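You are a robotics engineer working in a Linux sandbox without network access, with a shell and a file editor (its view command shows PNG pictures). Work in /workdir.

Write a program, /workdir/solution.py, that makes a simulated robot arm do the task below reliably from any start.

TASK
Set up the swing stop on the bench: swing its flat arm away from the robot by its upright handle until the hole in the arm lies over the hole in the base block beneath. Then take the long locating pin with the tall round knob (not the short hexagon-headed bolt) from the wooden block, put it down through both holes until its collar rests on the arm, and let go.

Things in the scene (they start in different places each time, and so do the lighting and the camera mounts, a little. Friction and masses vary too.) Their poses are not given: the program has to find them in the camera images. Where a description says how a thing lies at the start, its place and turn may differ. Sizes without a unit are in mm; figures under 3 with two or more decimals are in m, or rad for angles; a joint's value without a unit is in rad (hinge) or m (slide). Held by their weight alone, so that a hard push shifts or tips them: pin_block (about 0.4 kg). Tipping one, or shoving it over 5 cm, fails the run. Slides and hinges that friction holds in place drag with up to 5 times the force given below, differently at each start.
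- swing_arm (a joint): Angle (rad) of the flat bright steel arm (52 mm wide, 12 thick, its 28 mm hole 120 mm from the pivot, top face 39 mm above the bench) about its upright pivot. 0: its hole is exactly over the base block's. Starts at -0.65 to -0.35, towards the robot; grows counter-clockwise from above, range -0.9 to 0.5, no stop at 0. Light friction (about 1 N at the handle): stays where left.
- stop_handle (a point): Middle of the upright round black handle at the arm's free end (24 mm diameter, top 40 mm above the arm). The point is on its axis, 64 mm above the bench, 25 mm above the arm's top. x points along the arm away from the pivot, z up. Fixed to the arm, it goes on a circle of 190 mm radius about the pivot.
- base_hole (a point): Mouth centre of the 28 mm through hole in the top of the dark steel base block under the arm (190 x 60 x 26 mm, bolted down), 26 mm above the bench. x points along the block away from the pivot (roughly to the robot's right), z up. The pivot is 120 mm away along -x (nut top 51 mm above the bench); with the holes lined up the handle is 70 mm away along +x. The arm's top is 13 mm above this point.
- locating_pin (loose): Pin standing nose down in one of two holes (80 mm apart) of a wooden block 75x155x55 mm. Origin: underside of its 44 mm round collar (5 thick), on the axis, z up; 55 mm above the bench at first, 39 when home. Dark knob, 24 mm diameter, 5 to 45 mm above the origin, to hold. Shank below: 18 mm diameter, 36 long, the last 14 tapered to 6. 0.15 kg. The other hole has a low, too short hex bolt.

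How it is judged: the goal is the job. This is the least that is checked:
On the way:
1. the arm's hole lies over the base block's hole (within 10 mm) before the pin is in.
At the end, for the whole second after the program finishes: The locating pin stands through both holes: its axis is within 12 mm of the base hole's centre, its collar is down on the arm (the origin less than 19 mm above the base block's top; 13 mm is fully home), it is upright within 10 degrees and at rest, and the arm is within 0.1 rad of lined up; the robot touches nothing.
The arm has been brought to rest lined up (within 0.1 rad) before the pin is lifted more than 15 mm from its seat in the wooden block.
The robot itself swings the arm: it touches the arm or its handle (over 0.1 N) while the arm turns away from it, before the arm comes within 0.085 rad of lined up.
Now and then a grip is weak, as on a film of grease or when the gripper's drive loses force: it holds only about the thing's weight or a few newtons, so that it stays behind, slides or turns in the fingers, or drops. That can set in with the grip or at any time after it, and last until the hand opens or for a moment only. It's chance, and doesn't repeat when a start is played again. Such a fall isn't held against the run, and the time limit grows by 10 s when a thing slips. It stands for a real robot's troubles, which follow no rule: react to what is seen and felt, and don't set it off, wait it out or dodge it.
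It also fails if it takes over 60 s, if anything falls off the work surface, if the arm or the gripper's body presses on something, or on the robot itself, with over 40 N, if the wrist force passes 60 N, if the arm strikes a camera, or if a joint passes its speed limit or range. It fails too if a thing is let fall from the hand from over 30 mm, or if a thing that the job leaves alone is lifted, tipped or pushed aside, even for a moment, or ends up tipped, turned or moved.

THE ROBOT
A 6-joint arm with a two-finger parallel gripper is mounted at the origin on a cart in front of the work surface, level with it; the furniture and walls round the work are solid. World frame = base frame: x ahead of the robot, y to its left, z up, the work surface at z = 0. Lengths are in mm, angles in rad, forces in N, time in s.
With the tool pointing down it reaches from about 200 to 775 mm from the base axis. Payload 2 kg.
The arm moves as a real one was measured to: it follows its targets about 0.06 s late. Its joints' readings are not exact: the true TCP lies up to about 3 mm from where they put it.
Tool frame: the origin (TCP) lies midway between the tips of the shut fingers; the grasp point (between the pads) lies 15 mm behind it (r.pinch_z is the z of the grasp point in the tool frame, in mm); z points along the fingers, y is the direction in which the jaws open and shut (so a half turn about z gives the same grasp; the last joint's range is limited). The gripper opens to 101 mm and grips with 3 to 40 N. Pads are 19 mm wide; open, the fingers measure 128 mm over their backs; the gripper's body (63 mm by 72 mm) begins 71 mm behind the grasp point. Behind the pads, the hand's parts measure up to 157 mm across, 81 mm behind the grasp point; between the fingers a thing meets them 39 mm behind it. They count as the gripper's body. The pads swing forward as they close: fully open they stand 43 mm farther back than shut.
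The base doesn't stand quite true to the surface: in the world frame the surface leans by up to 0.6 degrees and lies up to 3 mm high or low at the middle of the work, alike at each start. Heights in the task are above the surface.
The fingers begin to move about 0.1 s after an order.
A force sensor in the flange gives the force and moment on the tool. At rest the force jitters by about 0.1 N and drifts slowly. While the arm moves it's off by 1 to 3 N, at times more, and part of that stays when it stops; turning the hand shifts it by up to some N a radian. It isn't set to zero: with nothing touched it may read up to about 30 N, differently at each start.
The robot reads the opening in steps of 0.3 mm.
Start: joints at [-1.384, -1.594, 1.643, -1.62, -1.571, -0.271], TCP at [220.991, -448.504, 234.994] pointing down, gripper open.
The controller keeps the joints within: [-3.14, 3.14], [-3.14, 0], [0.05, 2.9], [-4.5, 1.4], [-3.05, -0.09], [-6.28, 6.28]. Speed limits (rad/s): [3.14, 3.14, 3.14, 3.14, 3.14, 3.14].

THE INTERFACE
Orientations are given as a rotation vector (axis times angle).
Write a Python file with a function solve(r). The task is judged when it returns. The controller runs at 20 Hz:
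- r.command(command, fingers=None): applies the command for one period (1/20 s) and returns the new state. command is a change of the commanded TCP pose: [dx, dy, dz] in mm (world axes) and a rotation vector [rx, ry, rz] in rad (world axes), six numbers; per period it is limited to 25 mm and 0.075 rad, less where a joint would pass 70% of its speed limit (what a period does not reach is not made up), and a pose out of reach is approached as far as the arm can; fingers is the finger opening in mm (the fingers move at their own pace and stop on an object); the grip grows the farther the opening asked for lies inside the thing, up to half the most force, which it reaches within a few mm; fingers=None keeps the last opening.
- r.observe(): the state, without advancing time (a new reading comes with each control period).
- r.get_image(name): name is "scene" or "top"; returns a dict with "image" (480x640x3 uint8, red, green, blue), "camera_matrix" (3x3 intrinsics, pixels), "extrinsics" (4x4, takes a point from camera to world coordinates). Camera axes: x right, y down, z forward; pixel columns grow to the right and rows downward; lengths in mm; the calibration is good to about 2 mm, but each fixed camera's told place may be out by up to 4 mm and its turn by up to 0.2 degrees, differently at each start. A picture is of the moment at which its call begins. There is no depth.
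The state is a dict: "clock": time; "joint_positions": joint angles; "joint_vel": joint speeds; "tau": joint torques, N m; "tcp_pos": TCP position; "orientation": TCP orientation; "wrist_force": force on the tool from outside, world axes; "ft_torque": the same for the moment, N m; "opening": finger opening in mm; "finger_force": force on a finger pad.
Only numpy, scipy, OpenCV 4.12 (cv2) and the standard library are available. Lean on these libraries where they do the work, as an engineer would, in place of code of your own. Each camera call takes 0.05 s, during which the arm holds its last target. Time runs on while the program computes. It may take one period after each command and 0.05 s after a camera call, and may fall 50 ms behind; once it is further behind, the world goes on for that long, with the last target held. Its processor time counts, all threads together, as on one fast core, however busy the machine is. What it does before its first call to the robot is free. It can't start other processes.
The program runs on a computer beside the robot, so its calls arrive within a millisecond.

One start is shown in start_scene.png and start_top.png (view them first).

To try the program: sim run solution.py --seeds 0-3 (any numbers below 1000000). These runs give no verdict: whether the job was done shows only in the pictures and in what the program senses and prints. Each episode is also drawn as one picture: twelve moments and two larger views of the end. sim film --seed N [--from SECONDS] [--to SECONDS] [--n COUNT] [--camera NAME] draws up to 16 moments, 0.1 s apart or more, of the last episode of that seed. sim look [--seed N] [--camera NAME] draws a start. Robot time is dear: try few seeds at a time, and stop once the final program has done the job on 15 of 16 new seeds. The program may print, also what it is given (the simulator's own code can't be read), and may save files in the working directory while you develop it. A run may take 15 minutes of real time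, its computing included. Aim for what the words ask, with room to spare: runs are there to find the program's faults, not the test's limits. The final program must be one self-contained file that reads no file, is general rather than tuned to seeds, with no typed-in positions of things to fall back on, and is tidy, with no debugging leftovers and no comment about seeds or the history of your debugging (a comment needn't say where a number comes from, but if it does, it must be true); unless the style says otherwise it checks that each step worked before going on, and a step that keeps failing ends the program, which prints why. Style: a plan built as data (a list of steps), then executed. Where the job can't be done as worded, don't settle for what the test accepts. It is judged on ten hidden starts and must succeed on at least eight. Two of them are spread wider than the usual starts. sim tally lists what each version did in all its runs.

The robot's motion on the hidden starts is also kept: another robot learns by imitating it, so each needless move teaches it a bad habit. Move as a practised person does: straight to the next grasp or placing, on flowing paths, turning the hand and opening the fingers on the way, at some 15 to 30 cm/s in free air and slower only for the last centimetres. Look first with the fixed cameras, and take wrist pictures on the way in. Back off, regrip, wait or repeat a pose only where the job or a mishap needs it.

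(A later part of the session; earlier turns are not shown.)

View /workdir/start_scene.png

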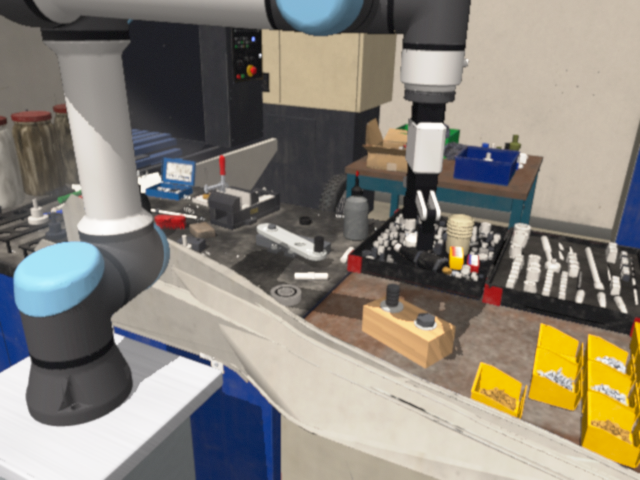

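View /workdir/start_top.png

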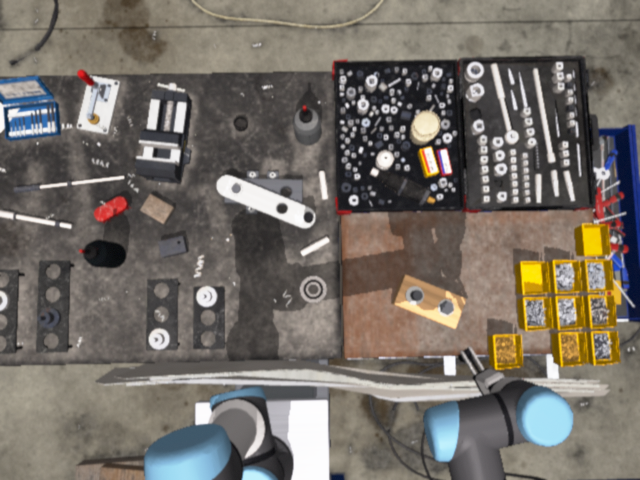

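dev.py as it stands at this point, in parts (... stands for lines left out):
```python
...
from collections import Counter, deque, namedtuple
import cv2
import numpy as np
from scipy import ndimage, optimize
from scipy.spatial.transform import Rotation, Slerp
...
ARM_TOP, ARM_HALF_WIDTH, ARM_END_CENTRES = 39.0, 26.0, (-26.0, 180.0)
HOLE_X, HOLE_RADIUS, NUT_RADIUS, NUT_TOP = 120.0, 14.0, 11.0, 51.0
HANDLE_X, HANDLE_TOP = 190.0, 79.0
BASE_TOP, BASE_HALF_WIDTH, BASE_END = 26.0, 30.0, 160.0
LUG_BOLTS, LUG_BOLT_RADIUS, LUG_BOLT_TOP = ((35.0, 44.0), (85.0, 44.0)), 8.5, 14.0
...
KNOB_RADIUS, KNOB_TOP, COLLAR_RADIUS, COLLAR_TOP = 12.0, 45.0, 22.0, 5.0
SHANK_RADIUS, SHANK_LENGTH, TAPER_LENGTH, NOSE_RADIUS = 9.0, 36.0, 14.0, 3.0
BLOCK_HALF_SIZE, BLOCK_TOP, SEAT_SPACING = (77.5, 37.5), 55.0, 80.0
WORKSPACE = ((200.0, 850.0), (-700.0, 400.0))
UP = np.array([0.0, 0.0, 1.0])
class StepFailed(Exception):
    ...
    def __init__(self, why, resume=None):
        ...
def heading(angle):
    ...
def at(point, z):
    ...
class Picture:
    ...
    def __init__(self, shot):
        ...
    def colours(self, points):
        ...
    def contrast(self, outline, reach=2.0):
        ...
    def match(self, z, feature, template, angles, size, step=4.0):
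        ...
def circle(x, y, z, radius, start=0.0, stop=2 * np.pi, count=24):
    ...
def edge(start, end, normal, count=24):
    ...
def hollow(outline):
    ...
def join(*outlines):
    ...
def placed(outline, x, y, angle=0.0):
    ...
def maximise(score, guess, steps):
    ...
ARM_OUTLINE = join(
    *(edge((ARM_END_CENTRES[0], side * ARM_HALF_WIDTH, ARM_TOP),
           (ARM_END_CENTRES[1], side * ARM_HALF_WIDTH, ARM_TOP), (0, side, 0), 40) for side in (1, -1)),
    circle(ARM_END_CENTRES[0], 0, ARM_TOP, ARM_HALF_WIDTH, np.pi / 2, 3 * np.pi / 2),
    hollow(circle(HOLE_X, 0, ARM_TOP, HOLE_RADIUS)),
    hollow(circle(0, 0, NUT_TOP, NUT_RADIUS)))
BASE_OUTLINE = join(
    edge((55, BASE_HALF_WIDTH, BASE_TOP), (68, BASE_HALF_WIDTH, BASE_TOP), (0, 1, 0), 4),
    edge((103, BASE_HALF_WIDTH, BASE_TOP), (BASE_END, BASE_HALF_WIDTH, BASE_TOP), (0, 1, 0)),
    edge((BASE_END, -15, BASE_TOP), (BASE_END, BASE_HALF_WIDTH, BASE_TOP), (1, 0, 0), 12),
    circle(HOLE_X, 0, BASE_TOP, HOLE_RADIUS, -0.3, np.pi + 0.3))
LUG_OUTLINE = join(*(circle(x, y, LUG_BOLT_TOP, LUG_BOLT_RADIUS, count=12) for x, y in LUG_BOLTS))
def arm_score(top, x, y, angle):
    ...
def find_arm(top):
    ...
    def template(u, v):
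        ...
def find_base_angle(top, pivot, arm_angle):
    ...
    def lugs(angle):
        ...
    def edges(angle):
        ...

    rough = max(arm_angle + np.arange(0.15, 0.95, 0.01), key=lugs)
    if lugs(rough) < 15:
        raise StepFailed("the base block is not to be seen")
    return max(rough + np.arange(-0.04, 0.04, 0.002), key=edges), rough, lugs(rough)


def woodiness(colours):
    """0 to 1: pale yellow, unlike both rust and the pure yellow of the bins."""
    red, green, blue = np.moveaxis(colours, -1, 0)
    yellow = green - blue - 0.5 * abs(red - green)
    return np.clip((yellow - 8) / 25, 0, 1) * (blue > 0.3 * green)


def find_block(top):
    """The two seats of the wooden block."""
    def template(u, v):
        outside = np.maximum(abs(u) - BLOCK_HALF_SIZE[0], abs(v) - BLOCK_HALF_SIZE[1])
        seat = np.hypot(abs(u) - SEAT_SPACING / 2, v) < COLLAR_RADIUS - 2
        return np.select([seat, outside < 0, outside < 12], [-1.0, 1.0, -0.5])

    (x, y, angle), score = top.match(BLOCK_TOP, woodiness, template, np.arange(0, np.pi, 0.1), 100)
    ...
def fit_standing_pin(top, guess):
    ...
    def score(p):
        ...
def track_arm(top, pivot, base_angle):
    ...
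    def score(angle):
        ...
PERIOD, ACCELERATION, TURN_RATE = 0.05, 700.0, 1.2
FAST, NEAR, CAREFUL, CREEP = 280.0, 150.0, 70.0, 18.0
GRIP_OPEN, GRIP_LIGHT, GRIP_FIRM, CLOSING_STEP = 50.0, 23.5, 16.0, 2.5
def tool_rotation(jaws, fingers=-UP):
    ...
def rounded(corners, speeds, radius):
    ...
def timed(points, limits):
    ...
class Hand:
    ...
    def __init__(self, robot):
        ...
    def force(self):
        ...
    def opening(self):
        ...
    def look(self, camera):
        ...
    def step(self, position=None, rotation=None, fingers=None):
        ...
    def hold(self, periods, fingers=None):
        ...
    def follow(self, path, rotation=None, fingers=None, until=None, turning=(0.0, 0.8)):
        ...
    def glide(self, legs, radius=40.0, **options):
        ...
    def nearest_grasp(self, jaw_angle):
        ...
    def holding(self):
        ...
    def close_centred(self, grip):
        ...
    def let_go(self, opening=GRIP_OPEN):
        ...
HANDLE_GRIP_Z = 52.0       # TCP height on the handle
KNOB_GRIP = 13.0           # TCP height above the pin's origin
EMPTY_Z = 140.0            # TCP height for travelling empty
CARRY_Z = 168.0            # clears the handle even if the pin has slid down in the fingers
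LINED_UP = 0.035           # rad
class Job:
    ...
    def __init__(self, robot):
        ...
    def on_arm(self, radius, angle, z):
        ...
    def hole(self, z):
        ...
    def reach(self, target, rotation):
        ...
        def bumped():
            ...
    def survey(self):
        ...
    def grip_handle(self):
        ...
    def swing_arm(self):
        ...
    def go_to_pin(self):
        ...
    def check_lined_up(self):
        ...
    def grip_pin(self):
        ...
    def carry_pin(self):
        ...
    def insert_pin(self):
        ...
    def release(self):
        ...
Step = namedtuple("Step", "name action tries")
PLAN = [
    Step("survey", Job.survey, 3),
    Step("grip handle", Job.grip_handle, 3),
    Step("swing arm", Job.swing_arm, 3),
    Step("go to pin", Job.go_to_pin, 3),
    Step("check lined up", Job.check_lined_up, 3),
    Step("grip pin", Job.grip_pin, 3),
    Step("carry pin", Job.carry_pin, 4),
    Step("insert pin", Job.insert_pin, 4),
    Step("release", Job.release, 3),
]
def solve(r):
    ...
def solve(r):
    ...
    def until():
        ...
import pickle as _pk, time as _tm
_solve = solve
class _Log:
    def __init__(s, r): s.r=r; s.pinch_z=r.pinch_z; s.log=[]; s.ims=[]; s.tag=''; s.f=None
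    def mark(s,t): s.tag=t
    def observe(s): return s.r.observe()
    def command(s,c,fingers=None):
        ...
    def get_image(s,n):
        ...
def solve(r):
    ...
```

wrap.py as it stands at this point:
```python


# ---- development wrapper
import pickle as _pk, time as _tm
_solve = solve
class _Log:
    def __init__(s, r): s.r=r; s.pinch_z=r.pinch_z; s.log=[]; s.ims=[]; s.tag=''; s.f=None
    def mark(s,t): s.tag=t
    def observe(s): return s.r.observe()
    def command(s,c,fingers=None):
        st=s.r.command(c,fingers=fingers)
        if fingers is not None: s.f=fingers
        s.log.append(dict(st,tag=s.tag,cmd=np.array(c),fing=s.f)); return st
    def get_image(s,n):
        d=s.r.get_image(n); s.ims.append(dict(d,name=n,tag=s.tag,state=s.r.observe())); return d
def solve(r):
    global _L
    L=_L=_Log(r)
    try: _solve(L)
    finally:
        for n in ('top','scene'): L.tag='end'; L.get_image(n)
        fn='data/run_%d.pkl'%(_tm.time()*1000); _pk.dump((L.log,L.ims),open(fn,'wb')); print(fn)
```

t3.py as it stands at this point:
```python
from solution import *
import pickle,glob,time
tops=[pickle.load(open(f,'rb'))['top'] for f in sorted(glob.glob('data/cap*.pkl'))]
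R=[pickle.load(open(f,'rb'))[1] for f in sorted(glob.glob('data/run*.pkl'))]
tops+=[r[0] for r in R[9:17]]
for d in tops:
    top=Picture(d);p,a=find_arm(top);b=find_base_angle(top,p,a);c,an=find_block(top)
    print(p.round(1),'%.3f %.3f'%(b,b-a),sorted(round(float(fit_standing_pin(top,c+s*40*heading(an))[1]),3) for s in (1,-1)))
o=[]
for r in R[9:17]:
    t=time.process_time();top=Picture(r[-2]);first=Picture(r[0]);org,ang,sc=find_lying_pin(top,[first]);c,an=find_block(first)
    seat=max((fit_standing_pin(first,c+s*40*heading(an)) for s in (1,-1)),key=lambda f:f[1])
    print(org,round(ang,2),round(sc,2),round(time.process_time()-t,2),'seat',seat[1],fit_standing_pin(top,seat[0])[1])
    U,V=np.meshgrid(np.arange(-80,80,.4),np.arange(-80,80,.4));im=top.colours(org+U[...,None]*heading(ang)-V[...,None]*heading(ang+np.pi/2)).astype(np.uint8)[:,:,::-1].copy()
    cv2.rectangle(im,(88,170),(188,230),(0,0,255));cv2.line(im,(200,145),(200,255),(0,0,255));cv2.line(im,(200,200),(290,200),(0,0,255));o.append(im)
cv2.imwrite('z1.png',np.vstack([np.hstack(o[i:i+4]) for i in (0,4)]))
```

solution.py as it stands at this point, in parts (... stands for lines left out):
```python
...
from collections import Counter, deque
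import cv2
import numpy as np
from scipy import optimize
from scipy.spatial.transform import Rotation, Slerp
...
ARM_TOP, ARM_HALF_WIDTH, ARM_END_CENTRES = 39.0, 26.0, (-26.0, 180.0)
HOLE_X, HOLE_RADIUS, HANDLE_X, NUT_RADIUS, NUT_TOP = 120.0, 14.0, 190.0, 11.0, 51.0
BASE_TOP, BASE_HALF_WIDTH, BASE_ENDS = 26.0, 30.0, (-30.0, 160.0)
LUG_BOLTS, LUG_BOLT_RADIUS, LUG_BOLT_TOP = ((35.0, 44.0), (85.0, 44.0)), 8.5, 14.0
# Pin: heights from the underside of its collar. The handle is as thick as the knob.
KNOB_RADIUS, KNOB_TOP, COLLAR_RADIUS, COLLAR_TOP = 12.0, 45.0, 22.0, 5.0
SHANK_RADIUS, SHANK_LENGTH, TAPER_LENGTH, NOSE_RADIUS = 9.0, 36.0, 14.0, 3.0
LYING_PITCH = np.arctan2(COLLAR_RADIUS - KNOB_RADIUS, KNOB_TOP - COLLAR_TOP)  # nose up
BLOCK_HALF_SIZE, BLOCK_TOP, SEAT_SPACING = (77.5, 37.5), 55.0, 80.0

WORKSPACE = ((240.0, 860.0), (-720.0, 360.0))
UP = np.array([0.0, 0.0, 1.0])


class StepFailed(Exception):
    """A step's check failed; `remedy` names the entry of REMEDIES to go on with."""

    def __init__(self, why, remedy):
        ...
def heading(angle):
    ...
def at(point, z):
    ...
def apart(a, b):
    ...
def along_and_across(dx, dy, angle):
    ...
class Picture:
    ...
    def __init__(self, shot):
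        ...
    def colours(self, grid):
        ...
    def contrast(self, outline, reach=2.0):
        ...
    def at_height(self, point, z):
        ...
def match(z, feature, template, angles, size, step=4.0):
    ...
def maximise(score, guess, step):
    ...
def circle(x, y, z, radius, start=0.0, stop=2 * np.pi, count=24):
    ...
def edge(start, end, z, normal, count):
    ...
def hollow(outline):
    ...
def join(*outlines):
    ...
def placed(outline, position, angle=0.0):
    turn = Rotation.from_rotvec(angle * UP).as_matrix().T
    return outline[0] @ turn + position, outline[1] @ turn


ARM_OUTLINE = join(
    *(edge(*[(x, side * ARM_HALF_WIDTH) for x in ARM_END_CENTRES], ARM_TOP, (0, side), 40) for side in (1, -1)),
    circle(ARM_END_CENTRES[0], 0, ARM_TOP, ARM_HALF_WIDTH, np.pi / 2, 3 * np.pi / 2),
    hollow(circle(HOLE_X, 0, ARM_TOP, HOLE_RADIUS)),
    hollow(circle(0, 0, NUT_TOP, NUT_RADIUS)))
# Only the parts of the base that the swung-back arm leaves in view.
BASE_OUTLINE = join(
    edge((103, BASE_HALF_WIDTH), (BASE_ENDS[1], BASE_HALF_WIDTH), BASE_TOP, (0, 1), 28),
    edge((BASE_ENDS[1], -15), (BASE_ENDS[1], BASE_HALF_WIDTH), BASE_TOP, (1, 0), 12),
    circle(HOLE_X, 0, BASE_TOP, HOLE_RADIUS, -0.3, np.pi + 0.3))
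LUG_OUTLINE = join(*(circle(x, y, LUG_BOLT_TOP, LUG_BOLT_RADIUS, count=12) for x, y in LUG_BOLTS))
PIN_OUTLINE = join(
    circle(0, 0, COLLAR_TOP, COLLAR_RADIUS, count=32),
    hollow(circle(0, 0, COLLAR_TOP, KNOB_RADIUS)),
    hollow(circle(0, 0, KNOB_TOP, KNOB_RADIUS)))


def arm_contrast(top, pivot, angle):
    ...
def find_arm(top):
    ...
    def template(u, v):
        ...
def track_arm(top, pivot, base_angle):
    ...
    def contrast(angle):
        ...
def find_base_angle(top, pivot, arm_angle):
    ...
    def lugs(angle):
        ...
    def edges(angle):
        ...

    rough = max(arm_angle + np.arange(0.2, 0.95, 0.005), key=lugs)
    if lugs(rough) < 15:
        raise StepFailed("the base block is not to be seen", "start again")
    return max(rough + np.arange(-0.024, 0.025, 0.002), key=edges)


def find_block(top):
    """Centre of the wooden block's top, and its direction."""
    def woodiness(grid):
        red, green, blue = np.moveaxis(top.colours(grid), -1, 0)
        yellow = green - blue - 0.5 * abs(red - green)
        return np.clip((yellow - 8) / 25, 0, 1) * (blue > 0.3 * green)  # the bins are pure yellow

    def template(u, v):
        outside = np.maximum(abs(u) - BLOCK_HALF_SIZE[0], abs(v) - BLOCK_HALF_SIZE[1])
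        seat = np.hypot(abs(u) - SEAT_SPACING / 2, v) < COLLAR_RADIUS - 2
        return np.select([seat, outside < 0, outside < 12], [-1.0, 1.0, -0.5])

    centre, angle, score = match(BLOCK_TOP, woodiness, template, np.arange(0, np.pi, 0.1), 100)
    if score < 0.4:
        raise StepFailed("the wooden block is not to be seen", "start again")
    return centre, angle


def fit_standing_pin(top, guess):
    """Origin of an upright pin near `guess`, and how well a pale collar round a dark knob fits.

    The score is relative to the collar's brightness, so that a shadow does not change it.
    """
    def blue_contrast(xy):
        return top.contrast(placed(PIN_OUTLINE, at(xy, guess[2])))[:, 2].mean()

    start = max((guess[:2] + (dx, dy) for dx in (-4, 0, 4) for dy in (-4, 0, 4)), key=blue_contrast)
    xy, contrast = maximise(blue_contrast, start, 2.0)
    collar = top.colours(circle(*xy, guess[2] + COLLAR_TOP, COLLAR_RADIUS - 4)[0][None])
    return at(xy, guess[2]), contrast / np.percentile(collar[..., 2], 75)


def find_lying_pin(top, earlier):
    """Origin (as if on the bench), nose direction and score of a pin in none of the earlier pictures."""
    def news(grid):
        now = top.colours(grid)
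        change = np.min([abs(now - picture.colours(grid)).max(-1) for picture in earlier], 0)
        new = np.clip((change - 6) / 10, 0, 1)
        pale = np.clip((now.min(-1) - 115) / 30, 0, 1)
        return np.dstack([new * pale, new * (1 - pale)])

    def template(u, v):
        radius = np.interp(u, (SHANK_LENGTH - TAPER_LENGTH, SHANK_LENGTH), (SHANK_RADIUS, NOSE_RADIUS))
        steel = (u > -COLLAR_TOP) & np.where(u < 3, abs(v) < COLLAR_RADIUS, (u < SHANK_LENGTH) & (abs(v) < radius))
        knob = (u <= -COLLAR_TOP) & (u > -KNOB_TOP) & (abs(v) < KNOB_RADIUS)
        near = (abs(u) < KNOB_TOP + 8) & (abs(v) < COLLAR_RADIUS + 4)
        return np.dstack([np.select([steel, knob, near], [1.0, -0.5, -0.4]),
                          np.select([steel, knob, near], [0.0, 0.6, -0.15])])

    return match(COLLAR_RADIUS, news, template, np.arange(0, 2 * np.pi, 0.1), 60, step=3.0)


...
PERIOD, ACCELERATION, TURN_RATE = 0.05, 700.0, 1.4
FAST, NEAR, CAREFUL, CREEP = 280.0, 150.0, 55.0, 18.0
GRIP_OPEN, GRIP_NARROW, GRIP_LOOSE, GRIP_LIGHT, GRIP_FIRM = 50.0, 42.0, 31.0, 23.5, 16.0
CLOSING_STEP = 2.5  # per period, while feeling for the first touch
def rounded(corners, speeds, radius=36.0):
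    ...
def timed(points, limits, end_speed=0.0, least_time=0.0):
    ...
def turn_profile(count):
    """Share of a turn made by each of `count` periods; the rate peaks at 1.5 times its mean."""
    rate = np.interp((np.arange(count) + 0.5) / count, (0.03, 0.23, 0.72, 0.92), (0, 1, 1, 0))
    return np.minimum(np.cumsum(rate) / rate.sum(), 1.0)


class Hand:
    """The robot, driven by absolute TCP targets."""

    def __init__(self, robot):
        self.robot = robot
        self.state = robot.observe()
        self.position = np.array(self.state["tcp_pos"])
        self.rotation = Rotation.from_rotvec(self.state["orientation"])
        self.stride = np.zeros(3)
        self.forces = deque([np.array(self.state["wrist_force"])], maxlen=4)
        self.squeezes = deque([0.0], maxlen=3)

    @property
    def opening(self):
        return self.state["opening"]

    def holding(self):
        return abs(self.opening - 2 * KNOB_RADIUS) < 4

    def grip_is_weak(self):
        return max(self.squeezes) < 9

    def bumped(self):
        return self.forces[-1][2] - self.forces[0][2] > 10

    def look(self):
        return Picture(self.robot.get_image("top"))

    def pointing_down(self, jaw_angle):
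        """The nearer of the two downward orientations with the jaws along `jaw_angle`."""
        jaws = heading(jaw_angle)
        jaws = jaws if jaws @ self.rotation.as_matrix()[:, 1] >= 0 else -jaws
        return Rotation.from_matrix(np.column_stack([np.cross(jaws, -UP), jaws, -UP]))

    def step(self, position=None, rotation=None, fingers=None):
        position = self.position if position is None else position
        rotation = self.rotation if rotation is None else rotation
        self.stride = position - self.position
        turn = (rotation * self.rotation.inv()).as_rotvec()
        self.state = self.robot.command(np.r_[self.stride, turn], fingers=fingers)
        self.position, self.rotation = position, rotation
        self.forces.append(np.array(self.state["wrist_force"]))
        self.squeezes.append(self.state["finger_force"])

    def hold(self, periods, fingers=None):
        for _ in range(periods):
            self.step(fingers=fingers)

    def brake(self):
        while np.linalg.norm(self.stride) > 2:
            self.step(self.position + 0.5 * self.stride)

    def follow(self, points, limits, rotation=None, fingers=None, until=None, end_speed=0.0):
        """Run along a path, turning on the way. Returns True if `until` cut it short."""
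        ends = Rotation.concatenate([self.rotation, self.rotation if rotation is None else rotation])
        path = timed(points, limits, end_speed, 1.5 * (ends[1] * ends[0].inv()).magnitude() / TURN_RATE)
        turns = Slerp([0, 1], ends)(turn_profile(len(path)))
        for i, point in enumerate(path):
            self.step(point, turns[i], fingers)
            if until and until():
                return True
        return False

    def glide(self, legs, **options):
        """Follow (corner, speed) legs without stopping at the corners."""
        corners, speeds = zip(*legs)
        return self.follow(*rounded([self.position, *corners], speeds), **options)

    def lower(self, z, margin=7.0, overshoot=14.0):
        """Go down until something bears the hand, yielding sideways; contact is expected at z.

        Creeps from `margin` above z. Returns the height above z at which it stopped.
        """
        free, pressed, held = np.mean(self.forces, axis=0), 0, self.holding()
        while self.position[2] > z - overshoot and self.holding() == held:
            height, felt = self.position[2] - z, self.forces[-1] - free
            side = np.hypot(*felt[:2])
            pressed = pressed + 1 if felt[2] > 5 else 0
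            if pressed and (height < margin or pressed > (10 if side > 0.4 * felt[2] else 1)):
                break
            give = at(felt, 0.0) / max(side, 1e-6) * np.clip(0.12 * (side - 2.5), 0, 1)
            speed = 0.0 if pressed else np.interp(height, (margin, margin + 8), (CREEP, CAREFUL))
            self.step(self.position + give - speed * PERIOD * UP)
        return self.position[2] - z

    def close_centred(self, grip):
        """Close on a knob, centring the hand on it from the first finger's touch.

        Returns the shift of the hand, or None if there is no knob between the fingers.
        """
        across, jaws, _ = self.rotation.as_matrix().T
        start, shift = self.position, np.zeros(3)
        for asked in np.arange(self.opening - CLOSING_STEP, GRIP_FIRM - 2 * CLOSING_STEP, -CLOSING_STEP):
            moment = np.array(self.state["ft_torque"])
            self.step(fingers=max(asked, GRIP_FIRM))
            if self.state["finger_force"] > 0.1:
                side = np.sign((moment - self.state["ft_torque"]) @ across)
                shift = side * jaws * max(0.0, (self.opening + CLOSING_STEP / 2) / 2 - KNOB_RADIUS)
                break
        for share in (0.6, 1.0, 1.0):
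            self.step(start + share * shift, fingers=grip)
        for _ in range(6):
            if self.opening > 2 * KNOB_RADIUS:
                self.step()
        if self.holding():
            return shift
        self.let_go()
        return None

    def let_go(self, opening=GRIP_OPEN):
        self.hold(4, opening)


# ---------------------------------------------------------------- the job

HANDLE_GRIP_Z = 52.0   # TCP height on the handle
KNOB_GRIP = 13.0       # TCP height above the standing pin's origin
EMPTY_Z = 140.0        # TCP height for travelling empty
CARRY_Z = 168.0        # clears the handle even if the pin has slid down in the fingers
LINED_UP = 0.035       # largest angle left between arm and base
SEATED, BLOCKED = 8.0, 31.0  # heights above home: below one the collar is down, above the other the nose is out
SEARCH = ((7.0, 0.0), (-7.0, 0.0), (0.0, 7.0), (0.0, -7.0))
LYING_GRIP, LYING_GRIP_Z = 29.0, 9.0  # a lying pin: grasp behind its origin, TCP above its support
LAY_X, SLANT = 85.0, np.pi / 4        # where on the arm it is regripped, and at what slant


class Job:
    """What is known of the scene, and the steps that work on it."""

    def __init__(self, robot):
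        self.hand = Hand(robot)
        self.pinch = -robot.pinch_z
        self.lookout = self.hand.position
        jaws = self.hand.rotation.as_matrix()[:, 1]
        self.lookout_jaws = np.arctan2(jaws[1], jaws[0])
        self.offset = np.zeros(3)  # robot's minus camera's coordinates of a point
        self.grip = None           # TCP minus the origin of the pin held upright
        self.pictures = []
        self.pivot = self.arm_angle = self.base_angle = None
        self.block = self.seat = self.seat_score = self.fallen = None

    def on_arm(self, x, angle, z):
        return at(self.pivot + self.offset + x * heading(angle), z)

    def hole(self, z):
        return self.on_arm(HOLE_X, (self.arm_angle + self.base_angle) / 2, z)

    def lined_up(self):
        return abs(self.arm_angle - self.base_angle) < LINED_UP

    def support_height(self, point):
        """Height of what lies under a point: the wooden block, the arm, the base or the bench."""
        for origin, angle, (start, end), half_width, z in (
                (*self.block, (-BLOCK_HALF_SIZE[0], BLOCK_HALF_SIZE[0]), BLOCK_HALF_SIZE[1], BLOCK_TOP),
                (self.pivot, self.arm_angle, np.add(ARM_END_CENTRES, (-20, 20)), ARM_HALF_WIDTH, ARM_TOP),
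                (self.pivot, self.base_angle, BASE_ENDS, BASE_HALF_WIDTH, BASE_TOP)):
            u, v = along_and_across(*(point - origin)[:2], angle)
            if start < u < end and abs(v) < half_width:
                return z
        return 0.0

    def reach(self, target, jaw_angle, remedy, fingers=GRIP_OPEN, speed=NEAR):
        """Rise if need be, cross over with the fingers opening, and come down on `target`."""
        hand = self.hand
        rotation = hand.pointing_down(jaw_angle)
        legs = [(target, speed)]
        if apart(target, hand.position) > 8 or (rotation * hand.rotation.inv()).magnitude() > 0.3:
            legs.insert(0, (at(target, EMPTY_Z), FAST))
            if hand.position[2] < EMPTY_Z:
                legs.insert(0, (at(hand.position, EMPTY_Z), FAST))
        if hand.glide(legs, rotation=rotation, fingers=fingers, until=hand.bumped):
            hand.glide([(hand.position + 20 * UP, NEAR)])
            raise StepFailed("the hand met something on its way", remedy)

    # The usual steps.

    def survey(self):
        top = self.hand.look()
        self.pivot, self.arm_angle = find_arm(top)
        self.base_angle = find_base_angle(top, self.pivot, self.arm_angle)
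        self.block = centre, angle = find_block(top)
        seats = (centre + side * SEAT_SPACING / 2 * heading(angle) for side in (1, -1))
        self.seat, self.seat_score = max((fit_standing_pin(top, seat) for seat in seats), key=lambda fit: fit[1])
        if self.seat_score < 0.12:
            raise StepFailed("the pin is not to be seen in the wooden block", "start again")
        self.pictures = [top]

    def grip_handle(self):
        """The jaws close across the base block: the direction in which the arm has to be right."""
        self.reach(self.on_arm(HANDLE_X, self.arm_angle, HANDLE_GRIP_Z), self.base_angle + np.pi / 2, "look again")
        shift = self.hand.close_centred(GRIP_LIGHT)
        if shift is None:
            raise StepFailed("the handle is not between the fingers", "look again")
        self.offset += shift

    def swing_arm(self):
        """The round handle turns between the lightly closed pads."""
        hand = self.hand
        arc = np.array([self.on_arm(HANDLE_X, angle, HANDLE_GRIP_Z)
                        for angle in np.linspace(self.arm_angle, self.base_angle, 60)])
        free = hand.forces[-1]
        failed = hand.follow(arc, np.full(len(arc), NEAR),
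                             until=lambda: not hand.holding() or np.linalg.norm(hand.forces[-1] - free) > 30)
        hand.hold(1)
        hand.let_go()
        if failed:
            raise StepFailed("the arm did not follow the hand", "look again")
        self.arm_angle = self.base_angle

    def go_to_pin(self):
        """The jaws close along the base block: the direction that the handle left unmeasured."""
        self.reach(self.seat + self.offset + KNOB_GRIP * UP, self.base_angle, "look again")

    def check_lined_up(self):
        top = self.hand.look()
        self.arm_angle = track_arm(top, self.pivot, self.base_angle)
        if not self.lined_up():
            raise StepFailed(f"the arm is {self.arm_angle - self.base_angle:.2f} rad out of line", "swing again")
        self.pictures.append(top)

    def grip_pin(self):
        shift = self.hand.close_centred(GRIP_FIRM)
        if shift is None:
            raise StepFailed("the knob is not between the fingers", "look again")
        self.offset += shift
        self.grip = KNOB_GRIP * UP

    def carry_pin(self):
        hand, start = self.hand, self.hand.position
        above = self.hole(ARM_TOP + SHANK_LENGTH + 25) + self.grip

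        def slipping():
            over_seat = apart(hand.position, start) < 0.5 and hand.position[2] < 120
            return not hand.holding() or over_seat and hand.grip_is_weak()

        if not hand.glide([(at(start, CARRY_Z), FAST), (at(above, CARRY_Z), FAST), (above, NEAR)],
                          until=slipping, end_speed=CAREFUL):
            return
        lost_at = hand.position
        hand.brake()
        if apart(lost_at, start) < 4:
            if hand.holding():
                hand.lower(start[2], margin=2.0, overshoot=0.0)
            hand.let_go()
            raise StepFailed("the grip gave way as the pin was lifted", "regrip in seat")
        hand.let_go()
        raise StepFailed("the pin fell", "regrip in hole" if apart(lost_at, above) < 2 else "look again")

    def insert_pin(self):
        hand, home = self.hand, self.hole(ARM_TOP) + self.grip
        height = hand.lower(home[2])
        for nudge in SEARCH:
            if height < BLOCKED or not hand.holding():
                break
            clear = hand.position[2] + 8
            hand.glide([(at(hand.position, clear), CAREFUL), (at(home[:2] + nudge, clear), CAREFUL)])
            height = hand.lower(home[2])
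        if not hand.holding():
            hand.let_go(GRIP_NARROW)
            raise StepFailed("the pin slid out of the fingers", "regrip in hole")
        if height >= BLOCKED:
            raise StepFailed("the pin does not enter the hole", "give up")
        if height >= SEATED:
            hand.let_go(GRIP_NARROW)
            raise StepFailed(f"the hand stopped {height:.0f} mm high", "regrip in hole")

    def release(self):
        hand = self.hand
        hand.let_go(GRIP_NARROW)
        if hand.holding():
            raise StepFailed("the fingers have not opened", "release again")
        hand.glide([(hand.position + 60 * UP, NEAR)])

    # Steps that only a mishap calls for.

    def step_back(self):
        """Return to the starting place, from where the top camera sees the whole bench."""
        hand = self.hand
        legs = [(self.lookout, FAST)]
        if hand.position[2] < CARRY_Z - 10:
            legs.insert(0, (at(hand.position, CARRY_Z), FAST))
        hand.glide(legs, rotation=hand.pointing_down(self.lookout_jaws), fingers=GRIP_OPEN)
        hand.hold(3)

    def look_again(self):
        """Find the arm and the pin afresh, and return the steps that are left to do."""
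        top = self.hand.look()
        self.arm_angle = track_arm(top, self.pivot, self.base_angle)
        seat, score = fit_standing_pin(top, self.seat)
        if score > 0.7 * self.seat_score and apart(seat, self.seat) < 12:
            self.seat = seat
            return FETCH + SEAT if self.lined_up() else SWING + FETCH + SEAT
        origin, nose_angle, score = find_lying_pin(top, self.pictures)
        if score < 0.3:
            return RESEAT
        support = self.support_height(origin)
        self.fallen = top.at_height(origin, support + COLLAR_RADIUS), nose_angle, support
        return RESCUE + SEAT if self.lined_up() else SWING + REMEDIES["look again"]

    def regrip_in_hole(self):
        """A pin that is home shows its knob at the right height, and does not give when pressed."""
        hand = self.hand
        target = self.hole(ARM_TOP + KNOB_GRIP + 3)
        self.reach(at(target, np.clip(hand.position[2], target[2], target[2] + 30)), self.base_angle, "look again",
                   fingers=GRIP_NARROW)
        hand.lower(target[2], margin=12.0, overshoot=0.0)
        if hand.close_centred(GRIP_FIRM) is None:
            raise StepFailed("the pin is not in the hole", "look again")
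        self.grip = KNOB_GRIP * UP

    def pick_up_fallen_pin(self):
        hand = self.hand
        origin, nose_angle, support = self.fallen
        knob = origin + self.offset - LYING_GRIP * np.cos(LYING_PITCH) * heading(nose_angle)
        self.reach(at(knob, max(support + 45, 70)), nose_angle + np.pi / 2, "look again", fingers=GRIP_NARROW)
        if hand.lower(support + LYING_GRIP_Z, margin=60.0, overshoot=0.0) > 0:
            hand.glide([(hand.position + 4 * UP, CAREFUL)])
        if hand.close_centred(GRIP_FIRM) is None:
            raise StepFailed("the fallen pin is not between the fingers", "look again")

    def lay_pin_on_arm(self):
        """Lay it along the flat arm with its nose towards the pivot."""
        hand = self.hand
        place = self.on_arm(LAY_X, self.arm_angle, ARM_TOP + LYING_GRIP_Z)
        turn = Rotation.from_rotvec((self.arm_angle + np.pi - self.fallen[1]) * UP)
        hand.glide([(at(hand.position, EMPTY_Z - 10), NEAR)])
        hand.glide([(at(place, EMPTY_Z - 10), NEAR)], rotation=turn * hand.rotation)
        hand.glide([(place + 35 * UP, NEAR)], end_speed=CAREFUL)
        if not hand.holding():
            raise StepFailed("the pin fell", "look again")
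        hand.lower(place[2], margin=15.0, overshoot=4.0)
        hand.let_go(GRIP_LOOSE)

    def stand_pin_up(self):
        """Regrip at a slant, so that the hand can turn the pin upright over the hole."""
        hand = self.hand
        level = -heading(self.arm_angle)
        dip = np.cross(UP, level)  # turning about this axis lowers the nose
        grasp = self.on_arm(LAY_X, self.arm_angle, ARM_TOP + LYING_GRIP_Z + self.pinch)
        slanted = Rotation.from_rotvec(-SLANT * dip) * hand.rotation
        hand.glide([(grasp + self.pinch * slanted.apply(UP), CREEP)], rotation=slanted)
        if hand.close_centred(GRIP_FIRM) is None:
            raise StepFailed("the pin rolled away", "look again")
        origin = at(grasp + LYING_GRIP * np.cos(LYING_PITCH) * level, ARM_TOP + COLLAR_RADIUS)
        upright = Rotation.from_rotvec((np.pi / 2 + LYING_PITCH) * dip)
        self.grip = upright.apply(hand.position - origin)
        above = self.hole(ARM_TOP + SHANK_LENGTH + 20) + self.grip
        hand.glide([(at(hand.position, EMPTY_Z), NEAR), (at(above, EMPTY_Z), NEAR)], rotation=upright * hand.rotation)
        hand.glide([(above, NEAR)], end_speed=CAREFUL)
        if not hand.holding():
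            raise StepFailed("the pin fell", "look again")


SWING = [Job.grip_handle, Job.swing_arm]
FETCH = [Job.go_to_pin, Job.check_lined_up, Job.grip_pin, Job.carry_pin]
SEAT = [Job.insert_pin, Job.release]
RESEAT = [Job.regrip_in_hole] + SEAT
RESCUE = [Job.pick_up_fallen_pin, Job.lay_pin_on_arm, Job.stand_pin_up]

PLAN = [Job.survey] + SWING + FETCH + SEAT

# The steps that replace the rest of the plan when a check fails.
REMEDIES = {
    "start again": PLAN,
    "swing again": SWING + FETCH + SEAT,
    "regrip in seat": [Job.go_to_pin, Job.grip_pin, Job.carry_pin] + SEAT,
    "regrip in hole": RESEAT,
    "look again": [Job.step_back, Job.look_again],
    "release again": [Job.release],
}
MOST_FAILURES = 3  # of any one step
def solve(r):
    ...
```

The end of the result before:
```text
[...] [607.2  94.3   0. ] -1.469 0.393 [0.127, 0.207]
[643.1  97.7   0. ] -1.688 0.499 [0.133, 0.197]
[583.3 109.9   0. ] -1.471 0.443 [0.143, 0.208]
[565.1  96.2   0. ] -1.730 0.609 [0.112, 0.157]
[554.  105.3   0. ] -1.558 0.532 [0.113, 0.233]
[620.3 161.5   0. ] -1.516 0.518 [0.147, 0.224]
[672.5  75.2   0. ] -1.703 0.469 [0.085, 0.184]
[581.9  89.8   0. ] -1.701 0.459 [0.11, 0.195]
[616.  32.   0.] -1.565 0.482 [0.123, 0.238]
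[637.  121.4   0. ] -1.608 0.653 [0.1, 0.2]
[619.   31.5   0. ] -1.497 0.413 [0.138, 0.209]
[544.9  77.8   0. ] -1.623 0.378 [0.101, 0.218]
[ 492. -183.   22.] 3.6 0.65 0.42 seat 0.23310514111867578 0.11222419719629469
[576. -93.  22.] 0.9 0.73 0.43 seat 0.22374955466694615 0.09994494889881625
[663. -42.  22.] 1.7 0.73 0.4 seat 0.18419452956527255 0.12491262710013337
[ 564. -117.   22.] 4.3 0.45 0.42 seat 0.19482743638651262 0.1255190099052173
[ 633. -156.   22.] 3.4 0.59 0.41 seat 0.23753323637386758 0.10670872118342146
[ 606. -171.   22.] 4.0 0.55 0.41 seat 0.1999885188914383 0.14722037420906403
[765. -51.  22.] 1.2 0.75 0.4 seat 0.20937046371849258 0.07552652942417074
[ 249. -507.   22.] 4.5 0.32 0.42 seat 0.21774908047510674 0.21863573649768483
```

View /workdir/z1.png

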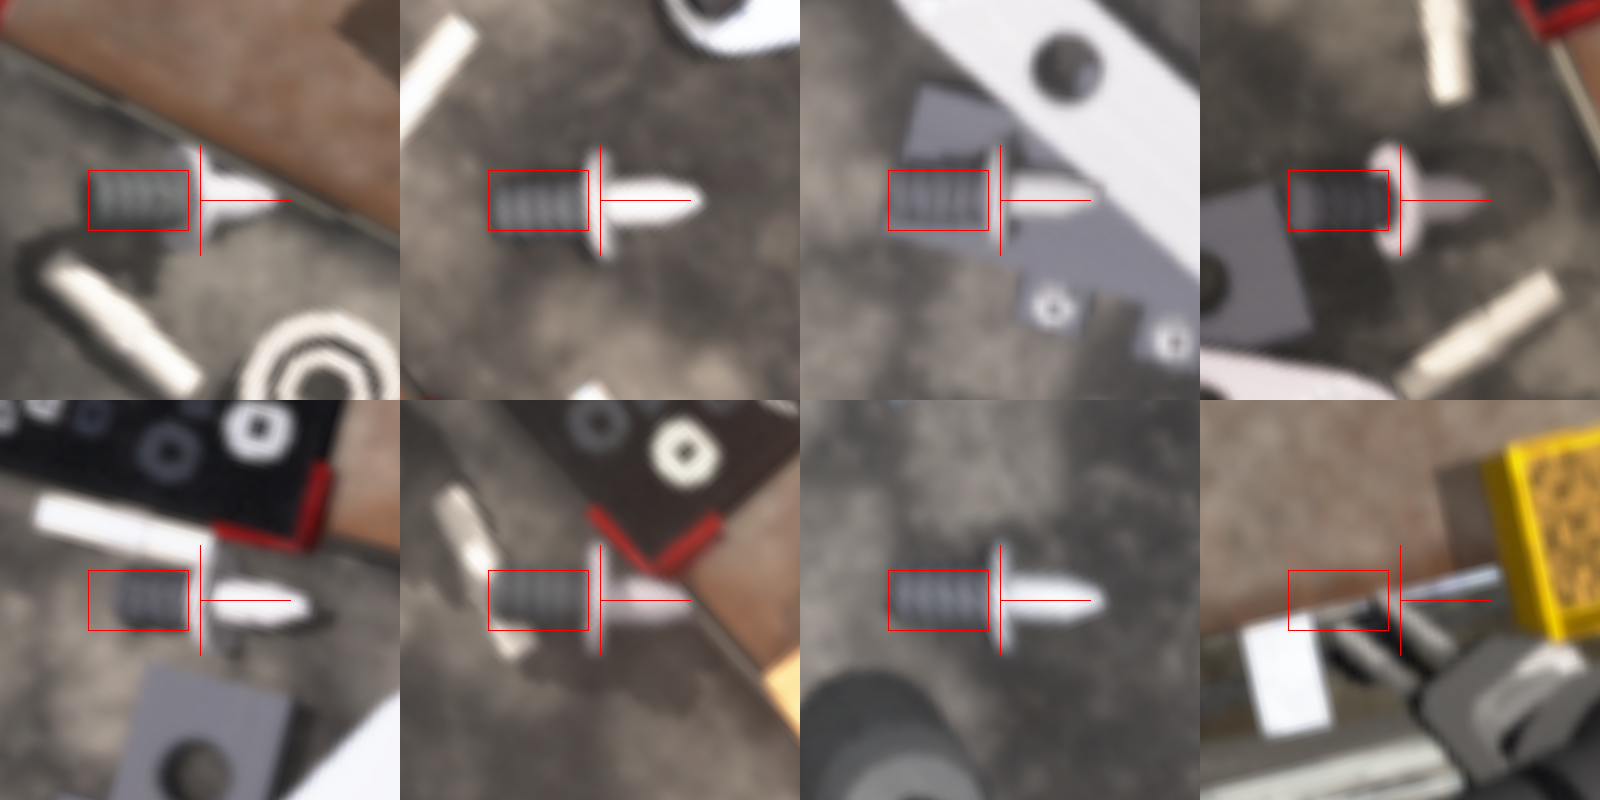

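```bash
cd /workdir; python3 - <<'E'
s=open('solution.py').read()
def rep(a,b):
    global s
    assert s.count(a)==1,a
    s=s.replace(a,b)
rep('''def find_block(top):
    """Centre of the wooden block's top, and its direction."""
    def woodiness(grid):
        red, green, blue = np.moveaxis(top.colours(grid), -1, 0)
        yellow = green - blue - 0.5 * abs(red - green)
        return np.clip((yellow - 8) / 25, 0, 1) * (blue > 0.3 * green)  # the bins are pure yellow

''','''def woodiness(colours):
    """0 to 1: pale yellow, unlike both rust and the pure yellow of the bins."""
    red, green, blue = np.moveaxis(colours, -1, 0)
    yellow = green - blue - 0.5 * abs(red - green)
    return np.clip((yellow - 8) / 25, 0, 1) * (blue > 0.3 * green)


def find_block(top):
    """Centre of the wooden block's top, and its direction."""
''')
rep('''match(BLOCK_TOP, woodiness, template, np.arange(0, np.pi, 0.1), 100)''','''match(BLOCK_TOP, lambda grid: woodiness(top.colours(grid)), template,
                                 np.arange(0, np.pi, 0.1), 100)''')
a=s.index('def fit_standing_pin');b=s.index('def find_lying_pin')
s=s[:a]+'''def fit_in_seat(top, seat, outline):
    """Where an outline fits best near a seat, and its contrast in blue, which tells steel from wood."""
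    def contrast(xy):
        return top.contrast(placed(outline, at(xy, BLOCK_TOP)))[:, 2].mean()

    start = max((seat[:2] + (dx, dy) for dx in (-4, 0, 4) for dy in (-4, 0, 4)), key=contrast)
    xy, best = maximise(contrast, start, 2.0)
    return at(xy, BLOCK_TOP), best


def find_standing_pin(top, centre, angle):
    """Origin of the pin: in the seat that looks more like a slim knob than a broad bolt head."""
    found = []
    for side in (1, -1):
        seat = centre + side * SEAT_SPACING / 2 * heading(angle)
        origin, as_pin = fit_in_seat(top, seat, PIN_OUTLINE)
        _, as_bolt = fit_in_seat(top, seat, BOLT_OUTLINE)
        found.append((as_pin / max(as_bolt, 1.0), origin))
    _, origin = max(found, key=lambda fit: fit[0])
    if seat_is_empty(top, origin):
        raise StepFailed("the pin is not to be seen in the wooden block", "start again")
    return origin


def seat_is_empty(top, seat):
    """Whether wood shows where the collar would be."""
    ring, _ = circle(*seat[:2], BLOCK_TOP + COLLAR_TOP, COLLAR_RADIUS - 5)
    return woodiness(top.colours(ring[None])).mean() > 0.6


'''+s[b:]
rep('''    hollow(circle(0, 0, KNOB_TOP, KNOB_RADIUS)))
''','''    hollow(circle(0, 0, KNOB_TOP, KNOB_RADIUS)))
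BOLT_OUTLINE = hollow(circle(0, 0, BOLT_HEAD_TOP, BOLT_HEAD_RADIUS))
''')
rep('''(77.5, 37.5), 55.0, 80.0
''','''(77.5, 37.5), 55.0, 80.0
BOLT_HEAD_RADIUS, BOLT_HEAD_TOP = 16.5, 14.0  # roughly: only for telling the bolt from the pin
''')
rep('''        self.block = centre, angle = find_block(top)
        seats = (centre + side * SEAT_SPACING / 2 * heading(angle) for side in (1, -1))
        self.seat, self.seat_score = max((fit_standing_pin(top, seat) for seat in seats), key=lambda fit: fit[1])
        if self.seat_score < 0.12:
            raise StepFailed("the pin is not to be seen in the wooden block", "start again")
''','''        self.block = find_block(top)
        self.seat = find_standing_pin(top, *self.block)
''')
rep("self.seat = self.seat_score = self.fallen","self.seat = self.fallen")
rep('''        seat, score = fit_standing_pin(top, self.seat)
        if score > 0.7 * self.seat_score and apart(seat, self.seat) < 12:
            self.seat = seat
            return FETCH + SEAT if self.lined_up() else SWING + FETCH + SEAT
        origin, nose_angle, score = find_lying_pin(top, self.pictures)
        if score < 0.3:
            return RESEAT
''','''        self.block = find_block(top)
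        centre, angle = self.block
        seat = min(seats(centre, angle), key=lambda seat: apart(seat, self.seat))
        if not seat_is_empty(top, seat):
            self.seat, _ = fit_in_seat(top, seat, PIN_OUTLINE)
            self.pictures.append(top)
            return REFETCH + SEAT if self.lined_up() else SWING + FETCH + SEAT
        origin, nose_angle, score = find_lying_pin(top, self.pictures, top.at_height(self.lookout, COLLAR_RADIUS))
        if score < 0.3:
            return RESEAT
''')
rep('''        self.block = find_block(top)
        centre, angle = self.block
        seat = min(seats(centre, angle),''','''        self.block = find_block(top)
        seat = min(seats(*self.block),''')
rep('''def find_standing_pin(top, centre, angle):''','''def seats(centre, angle):
    return [centre + side * SEAT_SPACING / 2 * heading(angle) for side in (1, -1)]


def find_standing_pin(top, block):''')
rep('''    for side in (1, -1):
        seat = centre + side * SEAT_SPACING / 2 * heading(angle)
''','''    for seat in seats(*block):
''')
rep("find_standing_pin(top, *self.block)","find_standing_pin(top, self.block)")
rep('''def find_lying_pin(top, earlier):
    """Origin (as if on the bench), nose direction and score of a pin in none of the earlier pictures."""''','''def find_lying_pin(top, earlier, hand):
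    """Origin (as if on the bench), nose direction and score of a pin in none of the earlier pictures.

    What is new around the point `hand` is the robot itself.
    """''')
rep("new = np.clip((change - 6) / 10, 0, 1)","new = np.clip((change - 6) / 10, 0, 1) * (np.linalg.norm(grid - hand, axis=-1) > 130)")
rep('''SEAT = [Job.insert_pin''','''REFETCH = [Job.go_to_pin, Job.grip_pin, Job.carry_pin]
SEAT = [Job.insert_pin''')
rep('''[Job.go_to_pin, Job.grip_pin, Job.carry_pin] + SEAT,''','''REFETCH + SEAT,''')
open('solution.py','w').write(s)

w=open('wrap.py').read()
w=w.replace("    def command(s,c,fingers=None):\n","""    def command(s,c,fingers=None):
        import sys
        f=sys._getframe()
        while f.f_back.f_code is not _solve.__code__: f=f.f_back
        s.tag=f.f_code.co_name
        fingers=_inject(s,f.f_locals.get('self'),fingers)
""")
w=w.replace("class _Log:","def _inject(s,job,fingers): return fingers\nclass _Log:")
open('wrap.py','w').write(w)
E
cat > inj_drop.py <<'E'
_frac=np.random.default_rng().uniform(0.15,0.8); _done=[]
def _inject(s,job,fingers):
    if s.tag=='carry_pin' and not _done and apart(job.hand.position,job.seat)>_frac*apart(job.seat,job.hole(0)):
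        _done.append(1); print('INJECT drop',_frac); return 30.
    return fingers
E
cat > t3.py <<'E'
from solution import *
import pickle,glob,time
tops=[pickle.load(open(f,'rb'))['top'] for f in sorted(glob.glob('data/cap*.pkl'))]
R=[pickle.load(open(f,'rb'))[1] for f in sorted(glob.glob('data/run*.pkl'))]
tops+=[r[0] for r in R[9:]]
def wd(top,seat): return round(float(woodiness(top.colours(circle(*seat[:2],60,17)[0][None])).mean()),2)
for d in tops:
    top=Picture(d);bl=find_block(top);p=find_standing_pin(top,bl)
    print(sorted(round(float(fit_in_seat(top,s,PIN_OUTLINE)[1]/fit_in_seat(top,s,BOLT_OUTLINE)[1]),2) for s in seats(*bl)),wd(top,p))
for r in R[9:17]:
    p=find_standing_pin(Picture(r[0]),find_block(Picture(r[0])));top=Picture(r[-2]);print(wd(top,min(seats(*find_block(top)),key=lambda s:apart(s,p))),end=' ')
E
python3 t3.py; cat solution.py wrap.py inj_drop.py > dev.py; sim run dev.py --seeds 30-32
```

```text
[0.87, 1.66] 0.0
[0.45, 1.31] 0.0
[1.12, 2.69] 0.0
[0.62, 1.16] 0.0
[0.9, 2.68] 0.0
[0.47, 1.22] 0.0
[0.56, 1.71] 0.0
[0.43, 1.16] 0.0
[0.52, 1.48] 0.0
[0.73, 1.25] 0.0
[0.72, 1.36] 0.0
[0.56, 0.82] 0.0
[0.64, 1.78] 0.0
[0.98, 1.82] 0.0
[0.53, 1.44] 0.0
[0.62, 1.62] 0.0
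[0.52, 1.63] 0.0
[0.56, 1.57] 0.0
[0.96, 1.76] 0.0
[0.46, 1.67] 0.0
0.99 1.0 1.0 1.0 1.0 1.0 1.0 0.0 seed 30: stopped at 60.00 s: out of time (60.0 s, 2.17 s of it while the program computed)
  peaks (forces smoothed over 0.04 s; joint_speed as a share of its limit): {'wrist_N': 15.98, 'joint_speed': 0.45}
  printed:
    INJECT drop 0.3214227724039007
    carry_pin: the pin fell
    lay_pin_on_arm: the pin fell
    pick_up_fallen_pin: the fallen pin is not between the fingers
    lay_pin_on_arm: the pin fell
seed 31: ran (34.58 s, 0.48 s of it while the program computed)
  peaks (forces smoothed over 0.04 s; joint_speed as a share of its limit): {'wrist_N': 16.73, 'joint_speed': 0.43}
  printed:
    INJECT drop 0.15791851116816433
    carry_pin: the pin fell
    insert_pin: the hand stopped 10 mm high
    Done: the pin is home.
    data/run_1799224094445.pkl
seed 32: ran (32.98 s, 0.48 s of it while the program computed)
  peaks (forces smoothed over 0.04 s; joint_speed as a share of its limit): {'wrist_N': 22.65, 'joint_speed': 0.66}
  printed:
    INJECT drop 0.5515409498178369
    carry_pin: the pin fell
    insert_pin: the hand stopped 12 mm high
    Done: the pin is home.
    data/run_1799224098643.pkl
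seed 30 drawn, picture: /workdir/pics/film_32_30.png
seed 31 drawn, picture: /workdir/pics/film_32_31.png
seed 32 drawn, picture: /workdir/pics/film_32_32.png
3 run
```

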